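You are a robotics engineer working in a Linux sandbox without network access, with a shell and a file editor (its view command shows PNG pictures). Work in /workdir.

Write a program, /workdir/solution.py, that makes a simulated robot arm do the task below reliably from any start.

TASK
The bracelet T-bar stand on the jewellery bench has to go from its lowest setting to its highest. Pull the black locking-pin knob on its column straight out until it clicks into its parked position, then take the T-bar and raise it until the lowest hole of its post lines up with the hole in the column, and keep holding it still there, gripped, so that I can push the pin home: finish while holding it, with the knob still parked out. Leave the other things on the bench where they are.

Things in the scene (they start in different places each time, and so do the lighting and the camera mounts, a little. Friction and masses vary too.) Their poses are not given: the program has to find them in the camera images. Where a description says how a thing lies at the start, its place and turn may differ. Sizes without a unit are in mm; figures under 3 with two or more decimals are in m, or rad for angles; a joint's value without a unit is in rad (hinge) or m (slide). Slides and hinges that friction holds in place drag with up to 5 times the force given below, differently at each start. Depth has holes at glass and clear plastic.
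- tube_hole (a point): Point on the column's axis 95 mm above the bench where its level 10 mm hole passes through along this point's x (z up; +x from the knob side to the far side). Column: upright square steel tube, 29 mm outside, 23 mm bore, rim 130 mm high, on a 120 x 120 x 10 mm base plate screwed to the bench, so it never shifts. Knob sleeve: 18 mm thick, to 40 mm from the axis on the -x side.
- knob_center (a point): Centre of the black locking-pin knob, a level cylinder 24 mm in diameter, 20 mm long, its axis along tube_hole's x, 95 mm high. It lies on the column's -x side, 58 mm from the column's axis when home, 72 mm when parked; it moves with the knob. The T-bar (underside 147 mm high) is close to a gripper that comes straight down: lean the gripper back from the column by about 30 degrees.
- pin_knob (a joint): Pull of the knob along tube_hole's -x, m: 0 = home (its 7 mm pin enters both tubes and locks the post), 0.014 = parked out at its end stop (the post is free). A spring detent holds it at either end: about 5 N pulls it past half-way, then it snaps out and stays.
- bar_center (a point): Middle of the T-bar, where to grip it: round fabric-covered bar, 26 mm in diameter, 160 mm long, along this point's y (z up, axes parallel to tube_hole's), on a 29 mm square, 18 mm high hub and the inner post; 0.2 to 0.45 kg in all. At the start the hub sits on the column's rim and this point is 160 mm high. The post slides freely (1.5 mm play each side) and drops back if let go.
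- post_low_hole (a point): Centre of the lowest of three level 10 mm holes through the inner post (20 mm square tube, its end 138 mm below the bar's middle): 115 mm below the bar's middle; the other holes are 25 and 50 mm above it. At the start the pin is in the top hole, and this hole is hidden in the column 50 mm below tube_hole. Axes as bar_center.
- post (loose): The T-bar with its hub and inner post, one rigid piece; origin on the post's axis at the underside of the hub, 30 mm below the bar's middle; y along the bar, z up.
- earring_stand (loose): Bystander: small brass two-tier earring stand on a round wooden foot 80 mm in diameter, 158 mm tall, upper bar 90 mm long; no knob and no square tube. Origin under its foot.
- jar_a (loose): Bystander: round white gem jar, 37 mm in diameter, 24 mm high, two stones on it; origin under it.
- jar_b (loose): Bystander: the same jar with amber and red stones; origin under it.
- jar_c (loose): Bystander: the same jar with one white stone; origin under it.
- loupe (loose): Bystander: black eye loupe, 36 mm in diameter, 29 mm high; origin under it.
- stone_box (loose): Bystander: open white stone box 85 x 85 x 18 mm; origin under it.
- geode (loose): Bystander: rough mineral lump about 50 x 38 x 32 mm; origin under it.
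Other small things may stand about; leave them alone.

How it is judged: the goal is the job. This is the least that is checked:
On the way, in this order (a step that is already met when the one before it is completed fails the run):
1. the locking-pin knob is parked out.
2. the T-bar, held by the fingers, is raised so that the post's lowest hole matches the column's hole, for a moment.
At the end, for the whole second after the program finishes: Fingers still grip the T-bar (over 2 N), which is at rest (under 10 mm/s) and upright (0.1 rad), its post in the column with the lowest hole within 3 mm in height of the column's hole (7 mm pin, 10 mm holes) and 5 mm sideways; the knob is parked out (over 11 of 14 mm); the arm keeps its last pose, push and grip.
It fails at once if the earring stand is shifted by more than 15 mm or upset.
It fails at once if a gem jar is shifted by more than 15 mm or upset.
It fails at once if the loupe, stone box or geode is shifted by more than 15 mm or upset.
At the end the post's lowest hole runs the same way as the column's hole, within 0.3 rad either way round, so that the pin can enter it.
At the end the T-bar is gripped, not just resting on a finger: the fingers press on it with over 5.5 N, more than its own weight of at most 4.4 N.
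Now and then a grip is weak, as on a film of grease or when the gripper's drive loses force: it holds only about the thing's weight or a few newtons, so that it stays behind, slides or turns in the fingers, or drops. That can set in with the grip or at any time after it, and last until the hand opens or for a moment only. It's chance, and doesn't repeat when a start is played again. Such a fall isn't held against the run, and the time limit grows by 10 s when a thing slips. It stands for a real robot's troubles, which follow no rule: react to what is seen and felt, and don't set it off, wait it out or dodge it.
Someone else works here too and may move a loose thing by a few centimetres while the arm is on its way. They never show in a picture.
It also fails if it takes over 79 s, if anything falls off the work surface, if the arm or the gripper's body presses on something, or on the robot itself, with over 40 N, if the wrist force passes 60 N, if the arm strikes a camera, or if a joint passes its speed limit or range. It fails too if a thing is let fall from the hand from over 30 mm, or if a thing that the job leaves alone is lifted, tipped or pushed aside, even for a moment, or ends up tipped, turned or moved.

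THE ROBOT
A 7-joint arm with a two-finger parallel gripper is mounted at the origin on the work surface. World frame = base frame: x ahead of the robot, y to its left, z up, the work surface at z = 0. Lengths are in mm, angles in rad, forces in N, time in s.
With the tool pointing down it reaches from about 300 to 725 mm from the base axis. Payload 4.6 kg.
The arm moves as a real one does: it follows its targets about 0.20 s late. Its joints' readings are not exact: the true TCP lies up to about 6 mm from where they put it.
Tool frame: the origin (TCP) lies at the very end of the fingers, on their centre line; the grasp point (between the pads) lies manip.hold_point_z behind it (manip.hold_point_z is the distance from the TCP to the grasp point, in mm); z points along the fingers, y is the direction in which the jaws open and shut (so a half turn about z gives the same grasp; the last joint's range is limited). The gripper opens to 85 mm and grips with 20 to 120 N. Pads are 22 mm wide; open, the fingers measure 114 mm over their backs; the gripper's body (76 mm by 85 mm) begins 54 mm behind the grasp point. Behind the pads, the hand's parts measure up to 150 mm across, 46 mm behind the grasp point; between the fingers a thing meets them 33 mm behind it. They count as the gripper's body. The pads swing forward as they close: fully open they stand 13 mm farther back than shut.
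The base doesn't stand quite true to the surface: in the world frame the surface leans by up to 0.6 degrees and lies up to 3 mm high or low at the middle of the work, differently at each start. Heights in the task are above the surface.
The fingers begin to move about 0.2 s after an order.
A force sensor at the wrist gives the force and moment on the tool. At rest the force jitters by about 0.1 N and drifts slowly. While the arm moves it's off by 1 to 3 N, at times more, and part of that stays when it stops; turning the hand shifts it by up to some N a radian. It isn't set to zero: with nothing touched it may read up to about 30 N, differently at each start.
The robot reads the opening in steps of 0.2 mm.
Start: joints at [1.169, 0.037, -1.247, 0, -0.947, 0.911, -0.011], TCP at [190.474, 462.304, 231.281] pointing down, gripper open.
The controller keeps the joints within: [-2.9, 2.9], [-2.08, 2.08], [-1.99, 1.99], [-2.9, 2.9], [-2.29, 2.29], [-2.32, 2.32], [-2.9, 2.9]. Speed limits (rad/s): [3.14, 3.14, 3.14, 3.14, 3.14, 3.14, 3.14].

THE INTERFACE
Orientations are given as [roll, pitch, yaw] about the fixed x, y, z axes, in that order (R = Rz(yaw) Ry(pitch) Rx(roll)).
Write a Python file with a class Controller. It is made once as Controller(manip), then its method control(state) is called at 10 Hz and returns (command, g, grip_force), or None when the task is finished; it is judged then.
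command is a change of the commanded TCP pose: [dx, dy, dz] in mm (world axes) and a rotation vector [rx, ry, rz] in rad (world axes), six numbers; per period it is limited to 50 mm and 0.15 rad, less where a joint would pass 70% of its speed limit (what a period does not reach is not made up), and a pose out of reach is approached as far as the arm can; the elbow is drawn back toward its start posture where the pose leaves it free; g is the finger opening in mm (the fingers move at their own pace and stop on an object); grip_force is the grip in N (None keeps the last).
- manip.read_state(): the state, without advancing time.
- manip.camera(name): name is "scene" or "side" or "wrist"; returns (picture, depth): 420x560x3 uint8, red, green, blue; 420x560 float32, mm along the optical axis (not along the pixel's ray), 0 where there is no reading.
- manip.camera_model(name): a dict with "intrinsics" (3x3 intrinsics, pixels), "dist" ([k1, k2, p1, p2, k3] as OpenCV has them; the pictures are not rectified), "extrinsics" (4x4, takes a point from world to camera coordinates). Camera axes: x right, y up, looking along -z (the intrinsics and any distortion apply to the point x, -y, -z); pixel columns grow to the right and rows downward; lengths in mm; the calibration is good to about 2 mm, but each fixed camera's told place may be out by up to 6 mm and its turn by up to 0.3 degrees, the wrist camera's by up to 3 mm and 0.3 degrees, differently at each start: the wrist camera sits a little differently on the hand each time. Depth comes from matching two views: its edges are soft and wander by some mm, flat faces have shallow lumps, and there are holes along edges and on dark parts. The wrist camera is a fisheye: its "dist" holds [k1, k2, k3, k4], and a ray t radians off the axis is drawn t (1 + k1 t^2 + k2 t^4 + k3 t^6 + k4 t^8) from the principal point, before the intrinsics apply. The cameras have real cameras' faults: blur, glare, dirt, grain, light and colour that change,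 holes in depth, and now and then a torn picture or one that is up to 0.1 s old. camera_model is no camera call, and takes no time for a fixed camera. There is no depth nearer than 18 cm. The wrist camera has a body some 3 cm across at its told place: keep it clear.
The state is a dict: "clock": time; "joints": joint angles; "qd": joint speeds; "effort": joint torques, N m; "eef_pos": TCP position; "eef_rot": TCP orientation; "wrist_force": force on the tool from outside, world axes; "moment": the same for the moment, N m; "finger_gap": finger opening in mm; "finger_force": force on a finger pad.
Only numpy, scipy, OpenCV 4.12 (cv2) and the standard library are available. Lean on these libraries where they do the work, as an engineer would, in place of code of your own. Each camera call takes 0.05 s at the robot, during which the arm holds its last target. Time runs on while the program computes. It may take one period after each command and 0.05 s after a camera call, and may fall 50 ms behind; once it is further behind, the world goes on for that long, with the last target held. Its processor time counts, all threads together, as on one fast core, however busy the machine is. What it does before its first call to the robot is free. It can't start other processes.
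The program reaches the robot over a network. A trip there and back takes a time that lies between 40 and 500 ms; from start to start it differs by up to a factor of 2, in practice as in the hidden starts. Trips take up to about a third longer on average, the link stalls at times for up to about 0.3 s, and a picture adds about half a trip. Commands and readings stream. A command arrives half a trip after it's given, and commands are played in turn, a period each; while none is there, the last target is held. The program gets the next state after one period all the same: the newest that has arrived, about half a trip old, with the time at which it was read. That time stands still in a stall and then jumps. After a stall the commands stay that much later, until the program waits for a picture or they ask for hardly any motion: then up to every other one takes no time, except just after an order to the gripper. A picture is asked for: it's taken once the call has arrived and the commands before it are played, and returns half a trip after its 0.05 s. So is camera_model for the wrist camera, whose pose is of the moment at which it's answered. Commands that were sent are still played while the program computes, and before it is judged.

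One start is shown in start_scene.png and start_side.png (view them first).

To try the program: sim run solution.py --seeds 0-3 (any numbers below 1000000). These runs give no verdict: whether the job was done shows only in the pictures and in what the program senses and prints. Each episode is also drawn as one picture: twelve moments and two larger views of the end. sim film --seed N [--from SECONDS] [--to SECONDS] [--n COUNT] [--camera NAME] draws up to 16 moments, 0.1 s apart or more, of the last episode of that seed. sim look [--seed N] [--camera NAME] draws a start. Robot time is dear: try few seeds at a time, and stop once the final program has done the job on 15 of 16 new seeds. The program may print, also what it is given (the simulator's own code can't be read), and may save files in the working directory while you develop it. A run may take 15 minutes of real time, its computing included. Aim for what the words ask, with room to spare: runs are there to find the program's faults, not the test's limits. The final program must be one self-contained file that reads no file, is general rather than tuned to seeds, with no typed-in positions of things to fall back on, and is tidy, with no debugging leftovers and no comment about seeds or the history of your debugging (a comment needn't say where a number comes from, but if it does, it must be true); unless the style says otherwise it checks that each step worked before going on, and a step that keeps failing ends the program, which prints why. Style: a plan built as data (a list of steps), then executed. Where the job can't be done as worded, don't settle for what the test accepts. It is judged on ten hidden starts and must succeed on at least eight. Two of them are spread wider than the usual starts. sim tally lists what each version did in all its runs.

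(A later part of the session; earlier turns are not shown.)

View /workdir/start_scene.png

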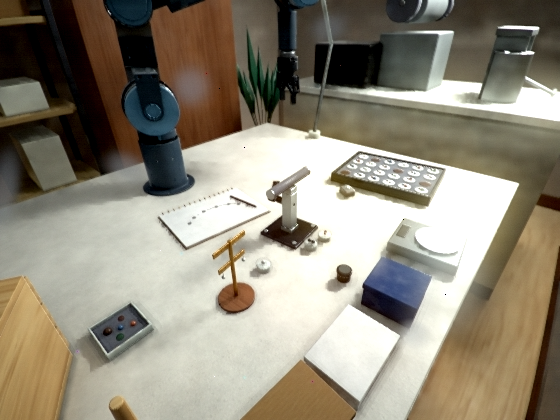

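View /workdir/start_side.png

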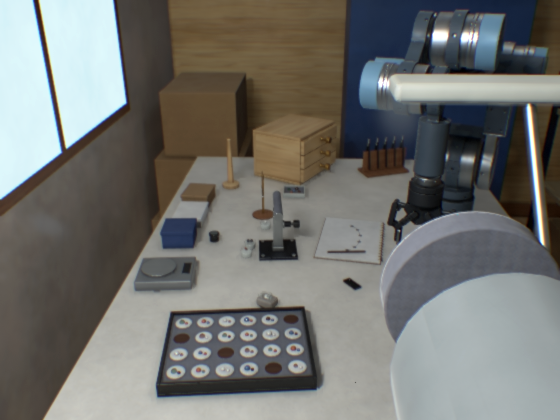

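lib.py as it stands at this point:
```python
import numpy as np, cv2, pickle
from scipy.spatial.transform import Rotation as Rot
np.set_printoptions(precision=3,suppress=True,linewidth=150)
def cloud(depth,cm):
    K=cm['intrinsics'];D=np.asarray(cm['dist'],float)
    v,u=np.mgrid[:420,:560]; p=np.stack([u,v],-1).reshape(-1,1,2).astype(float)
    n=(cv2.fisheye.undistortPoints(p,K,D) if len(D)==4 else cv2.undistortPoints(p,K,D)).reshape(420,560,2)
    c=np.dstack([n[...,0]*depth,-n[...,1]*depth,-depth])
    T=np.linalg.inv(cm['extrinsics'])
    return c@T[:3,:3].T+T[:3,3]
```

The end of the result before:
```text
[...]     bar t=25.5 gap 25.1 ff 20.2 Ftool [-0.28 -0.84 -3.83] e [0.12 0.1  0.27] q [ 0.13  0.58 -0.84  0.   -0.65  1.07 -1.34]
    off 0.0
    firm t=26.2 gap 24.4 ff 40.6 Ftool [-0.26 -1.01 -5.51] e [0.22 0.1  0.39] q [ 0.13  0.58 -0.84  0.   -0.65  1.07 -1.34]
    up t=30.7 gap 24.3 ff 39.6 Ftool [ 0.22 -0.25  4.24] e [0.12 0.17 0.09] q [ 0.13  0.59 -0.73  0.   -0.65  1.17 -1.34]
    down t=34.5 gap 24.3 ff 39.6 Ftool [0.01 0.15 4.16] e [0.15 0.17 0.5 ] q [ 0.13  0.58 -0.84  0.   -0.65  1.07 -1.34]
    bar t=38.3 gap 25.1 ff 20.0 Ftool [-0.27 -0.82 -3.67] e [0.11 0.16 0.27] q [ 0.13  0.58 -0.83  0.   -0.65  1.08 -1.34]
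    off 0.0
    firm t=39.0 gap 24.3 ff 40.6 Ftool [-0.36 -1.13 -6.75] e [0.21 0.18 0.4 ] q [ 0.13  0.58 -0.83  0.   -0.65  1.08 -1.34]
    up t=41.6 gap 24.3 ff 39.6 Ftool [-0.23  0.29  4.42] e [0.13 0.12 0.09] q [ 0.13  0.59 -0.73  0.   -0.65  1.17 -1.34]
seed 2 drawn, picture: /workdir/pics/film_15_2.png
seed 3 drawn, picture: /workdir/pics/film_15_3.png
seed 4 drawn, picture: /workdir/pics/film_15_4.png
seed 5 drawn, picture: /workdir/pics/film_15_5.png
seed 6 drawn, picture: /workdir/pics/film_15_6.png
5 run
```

```bash
cd /workdir; ls data; cat > v6.py <<'E'
from lib import *
import glob
rows=[]
for f in sorted(glob.glob('data/c*.pkl')):
    d=pickle.load(open(f,'rb')); row=[]
    for k in ('k','k2','b'):
        im,dp,cm=d[k,'wrist']; P=cloud(dp,cm)
        h=cv2.applyColorMap(np.clip((P[...,2]+20)/220*255,0,255).astype(np.uint8),cv2.COLORMAP_TURBO);h[dp==0]=0
        z=lambda a:cv2.resize(a[150:270,220:340],None,fx=2.7,fy=2.7,interpolation=cv2.INTER_NEAREST)
        row+=[z(im[...,::-1]),z(h)]
    rows+=[np.hstack(row)]
cv2.imwrite('v.png',np.vstack(rows))
E
python3 v6.py; sim film --seed 3 --from 24 --to 32 --n 16 --camera scene
```

View /workdir/v.png

```text
a0.pkl
a1.pkl
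a2.pkl
b0.pkl
c0.pkl
c1.pkl
c2.pkl
c3.pkl
s0.pkl
s1.pkl
s2.pkl
s3.pkl
s4.pkl
s5.pkl
picture: /workdir/pics/part_0_3.png
```

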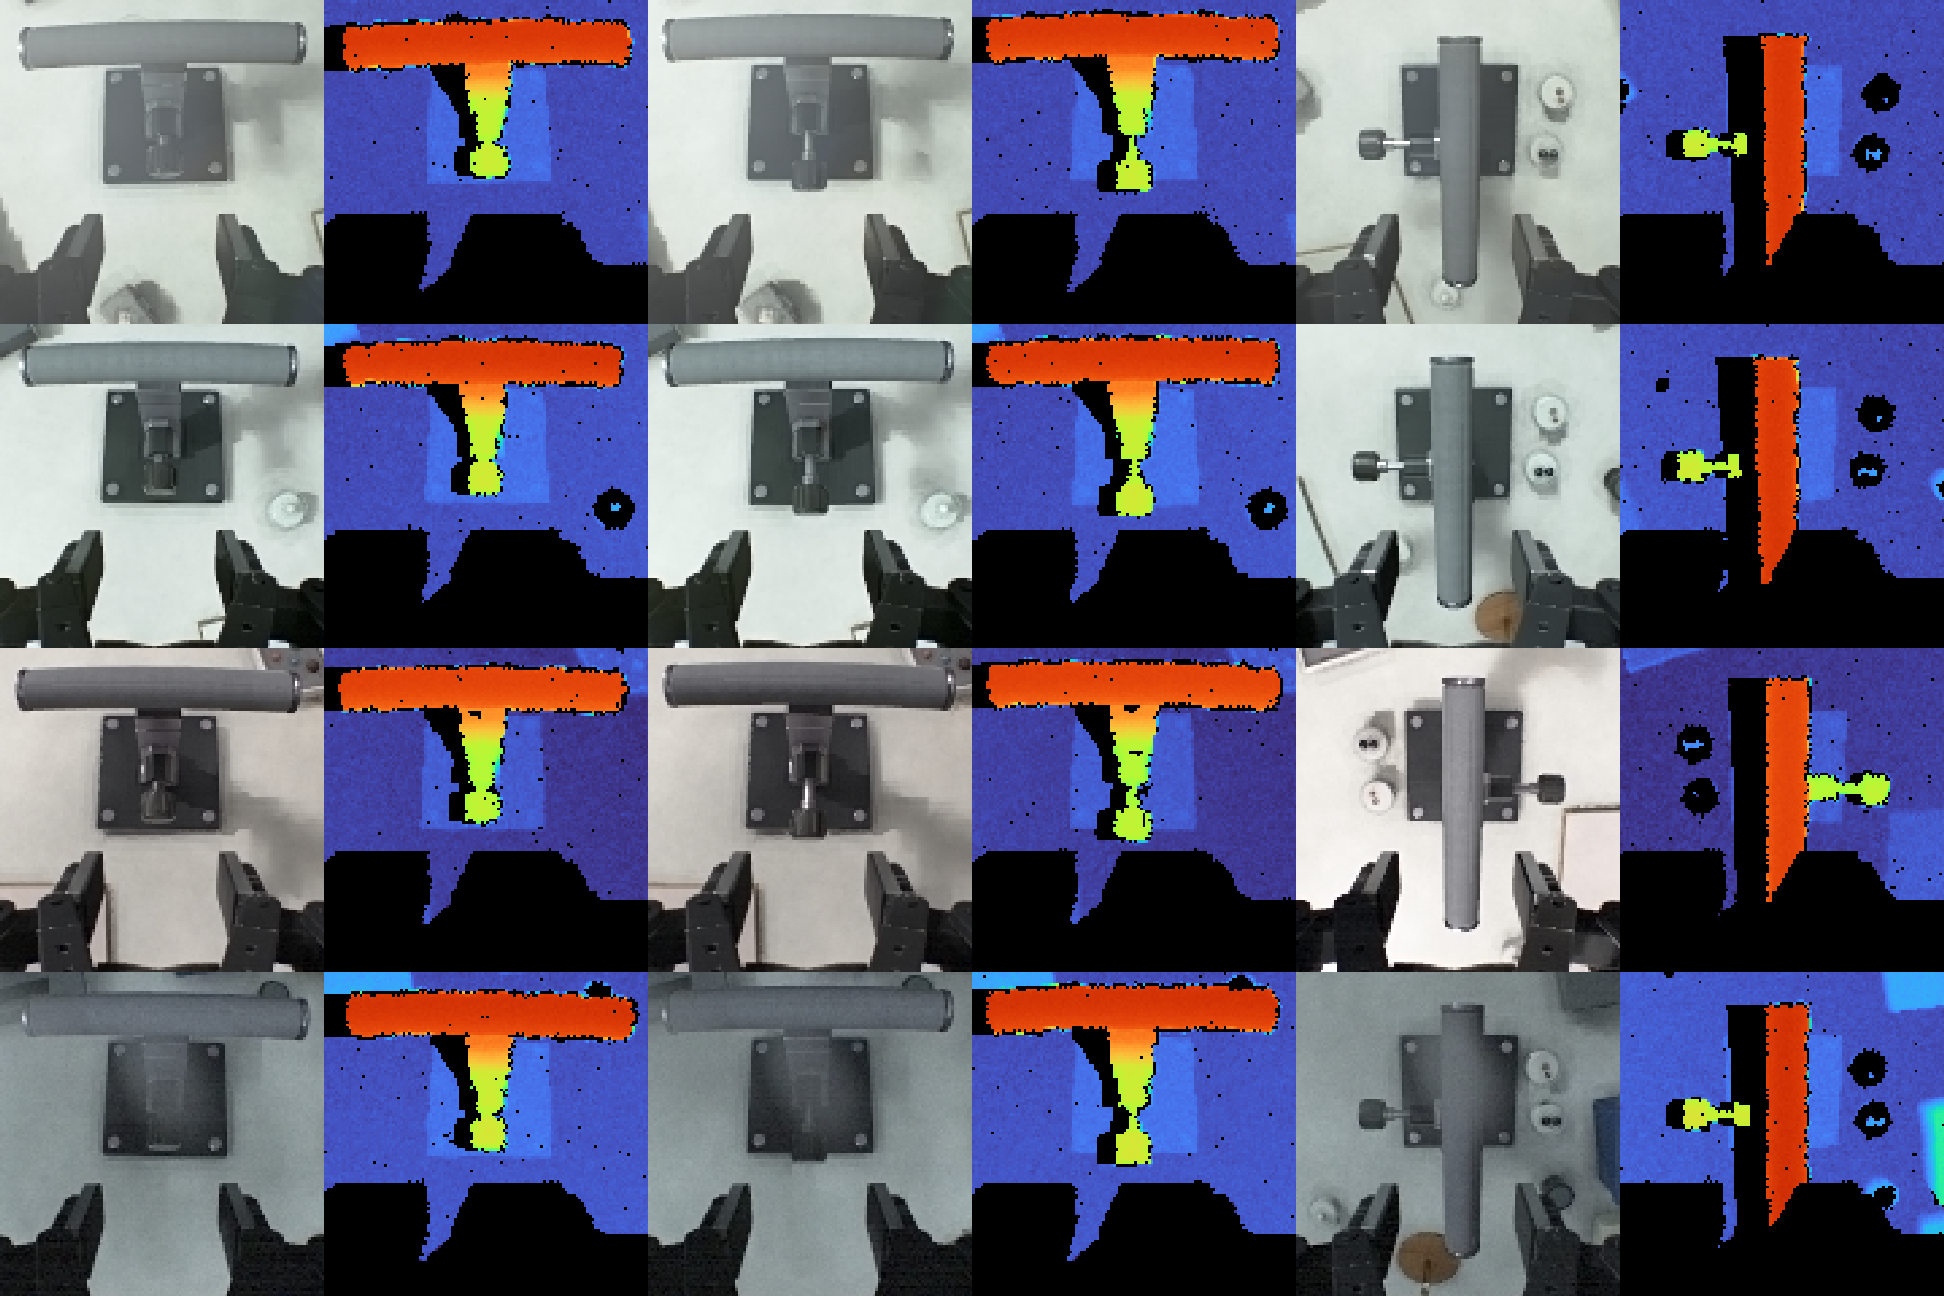

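```bash
cd /workdir; cat > v7.py <<'E'
exec(open('part1.py').read())
import glob,pickle
rows=[]
for f in sorted(glob.glob('data/c*.pkl')):
    d=pickle.load(open(f,'rb')); S=Stand(*d['S']); row=[]
    for c,h in (('scene',45),('side',40),('wrist',65)):
        for k in ('ref','A'):
            v=View(*d[k,c]); u,w=v.project(S.to_world([[0,0,170]]))[0][0].astype(int)
            if c=='wrist': u,w=280,215
            row.append(cv2.resize(v.picture[w-h:w+h,u-h:u+h,::-1],(330,330),interpolation=cv2.INTER_CUBIC))
    rows.append(np.hstack(row))
    # depth gauge
    for c in ('scene','side'):
        S2=fit_stand(View(*d['start',c]).cloud(),S) if c=='scene' else S
        out=[]
        for k,z0 in (('ref',0),('A',50),('B',47)):
            q=S2.to_local(View(*d[k,c]).cloud()); q=q[(abs(q[:,1])>22)&(abs(q[:,1])<76)&(np.hypot(q[:,0],q[:,2]-160-z0)<22)]
            r=least_squares(lambda p:np.hypot(q[:,0]-p[0],q[:,2]-160-p[1])-13,[0,z0],loss='cauchy').x
            r1=least_squares(lambda p:np.hypot(q[:,0],q[:,2]-160-p[0])-13,[z0],loss='cauchy').x
            out.append((len(q),round(r[0],1),round(r[1]-z0,1),round(r1[0]-z0,1)))
        print(f,c,np.array(out).tolist())
cv2.imwrite('v.png',np.vstack(rows))
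E
python3 v7.py
```

View /workdir/v.png

```text
data/c0.pkl scene [[273.0, 0.7, 0.0, 0.5], [289.0, 0.7, 0.7, 1.0], [295.0, -0.1, 0.9, 0.9]]
data/c0.pkl side [[161.0, 4.7, -2.2, -2.4], [123.0, 2.9, -1.2, -2.1], [121.0, 4.3, -0.7, -0.7]]
data/c1.pkl scene [[350.0, 1.4, 0.1, 0.9], [372.0, 1.6, -0.6, 0.4], [363.0, 0.9, -0.7, -0.0]]
data/c1.pkl side [[108.0, 6.2, -6.1, -5.7], [92.0, 7.3, 0.3, -3.3], [93.0, 4.5, -1.4, -4.7]]
data/c2.pkl scene [[639.0, -0.4, -0.3, -0.5], [767.0, -0.7, 0.0, -0.3], [727.0, -1.3, -0.9, -1.6]]
data/c2.pkl side [[81.0, 4.1, -0.8, 1.8], [70.0, 6.5, -4.9, -3.0], [60.0, 5.7, -3.4, -2.6]]
data/c3.pkl scene [[229.0, -0.3, 0.1, -0.1], [261.0, 0.4, -0.8, -0.7], [264.0, 0.8, -0.6, -0.3]]
data/c3.pkl side [[115.0, -1.8, 1.6, 2.5], [99.0, 0.4, 2.3, 2.3], [95.0, 0.6, 3.1, 3.1]]
```

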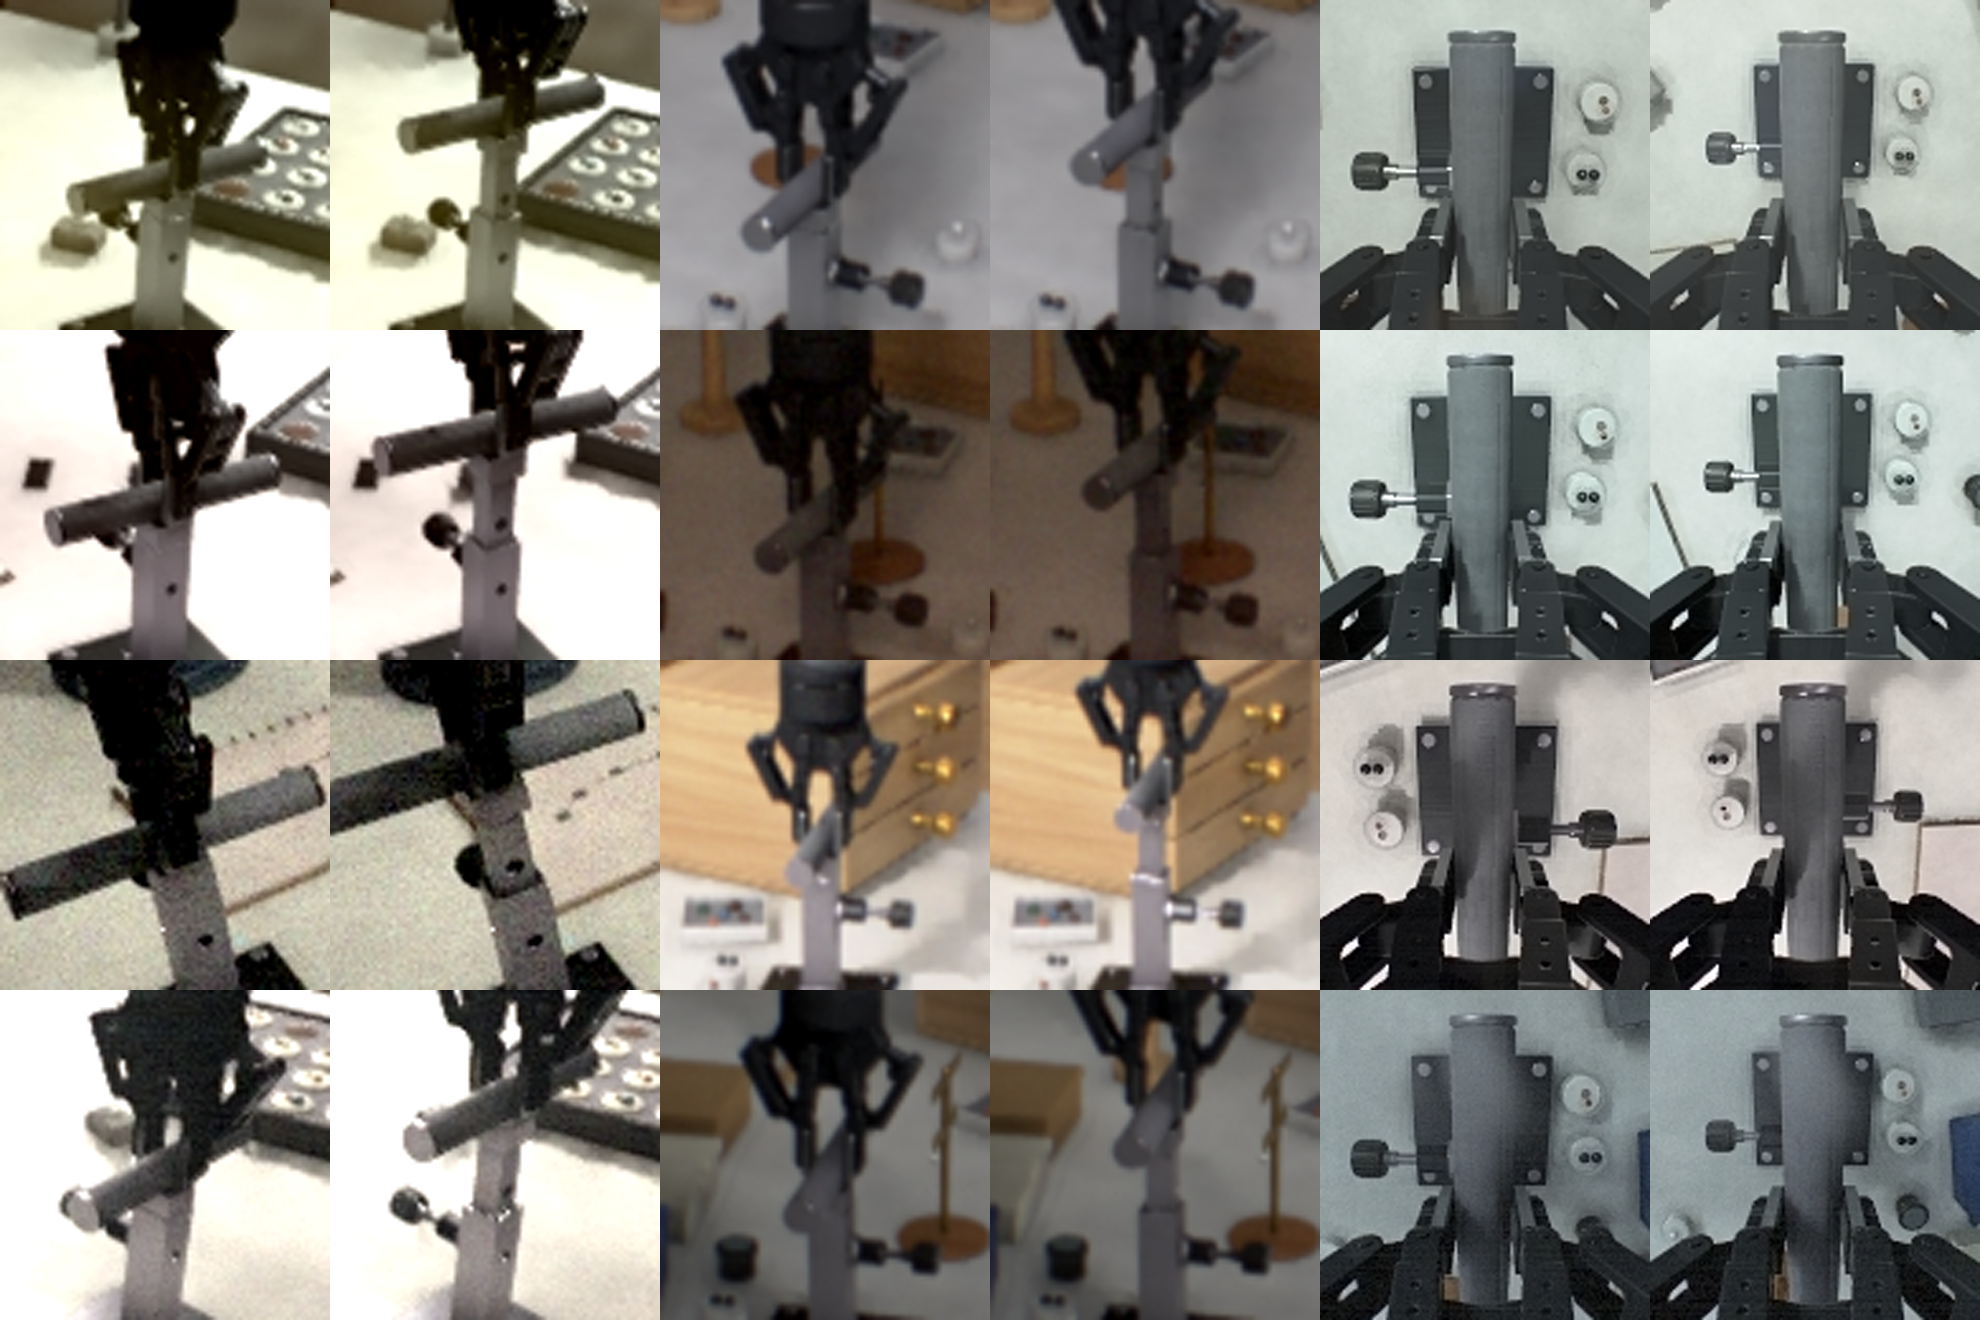

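```bash
cd /workdir; cat > v8.py <<'E'
exec(open('part1.py').read())
import glob,pickle,time
np.set_printoptions(precision=2,suppress=True,linewidth=170)
def grey(v,s): 
    return cv2.GaussianBlur(v.picture.astype(np.float32).mean(2),(0,0),s)
def grads(v):
    g=grey(v,0.8); return np.dstack([cv2.Sobel(g,cv2.CV_32F,1,0),cv2.Sobel(g,cv2.CV_32F,0,1)])
def track(ref,now,S,expect,ys,free=False):
    eye=S.to_local(ref.position); a0=np.arctan2(eye[2]-160,eye[0]); dist=np.hypot(eye[0],eye[2]-160)
    half=np.arccos(13/dist); px=np.linalg.norm(eye-[0,0,160])/ref.intrinsics[0,0]
    pts=[]
    for sgn in (-1,1):
        for r in 13+px*np.linspace(-2,2,9):
            a=a0+sgn*half
            pts.append(np.c_[np.full(len(ys),r*np.cos(a)),ys,np.full(len(ys),160+r*np.sin(a))])
    pts=np.array(pts).reshape(2,9,len(ys),3)
    def prof(v,g,off):
        p=v.project(S.to_world(pts.reshape(-1,3)+off))[0]
        I=map_coordinates(g,p.T[::-1],order=1).reshape(2,9,-1)
        return np.diff(I,axis=1)
    A=prof(ref,grey(ref,.7),0); g=grey(now,.7)
    def unit(A): return A/np.sqrt((A**2).sum(1,keepdims=True)+np.median((A**2).sum(1))*.3)
    A=unit(A)
    dz=expect+np.arange(-8,5,.25)
    best=None
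    for dx in (np.arange(-1,1.01,.125) if free else [0]):
        sc=np.array([(np.clip((A*unit(prof(now,g,[dx,0,z]))).sum(1),0,1)**3).mean() for z in dz])
        if best is None or sc.max()>best[1]: best=(dz[sc.argmax()]-expect,sc.max(),dx)
    return np.array(best)
for f in sorted(glob.glob('data/c*.pkl'))+['data/b0.pkl']:
    d=pickle.load(open(f,'rb'))
    if 'b0' in f:
        g=lambda k,c:(*d[k,c][0],d[k,c][1])
        d={**{(n,c):g(k,c) for n,k in (('start','start'),('ref','g0'),('A','g50'),('B','g48')) for c in (('scene','wrist') if n!='start' else ('scene',))},'S':(d['b'][:3],d['b'][3])}
    S=Stand(*d['S']); S2=fit_stand(View(*d['start','scene']).cloud(),S)
    ys=np.r_[np.arange(22,78,2.),-np.arange(22,78,2.)]
    print(f,'scene',[track(View(*d['ref','scene']),View(*d[k,'scene']),S2,z,ys) for k,z in (('A',50),('B',47 if '/c' in f else 48))])
    ref=View(*d['ref','wrist']); sg=np.sign(S.to_local(ref.position)[1])
    print(f,'wrist',[track(ref,View(*d[k,'wrist']),S,z,sg*np.arange(15,82,1.),True) for k,z in (('A',50),('B',47 if '/c' in f else 48))])
E
python3 v8.py
```

```text
data/c0.pkl scene [array([0.  , 0.27, 0.  ]), array([-0.25,  0.29,  0.  ])]
data/c0.pkl wrist [array([-0.75,  0.36,  0.  ]), array([0.  , 0.34, 0.12])]
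data/c1.pkl scene [array([0.25, 0.28, 0.  ]), array([0.25, 0.26, 0.  ])]
data/c1.pkl wrist [array([-0.75,  0.32,  0.  ]), array([-0.5 ,  0.29,  0.  ])]
data/c2.pkl scene [array([0.25, 0.38, 0.  ]), array([-0.25,  0.37,  0.  ])]
data/c2.pkl wrist [array([-0.25,  0.34, -0.12]), array([-1.5 ,  0.33, -0.38])]
data/c3.pkl scene [array([0.  , 0.27, 0.  ]), array([0.  , 0.24, 0.  ])]
data/c3.pkl wrist [array([-0.5 ,  0.28, -0.12]), array([ 0.75,  0.27, -0.12])]
data/b0.pkl scene [array([-0.25,  0.18,  0.  ]), array([0.  , 0.17, 0.  ])]
data/b0.pkl wrist [array([-1.5 ,  0.29,  0.38]), array([-1.25,  0.29,  0.38])]
```

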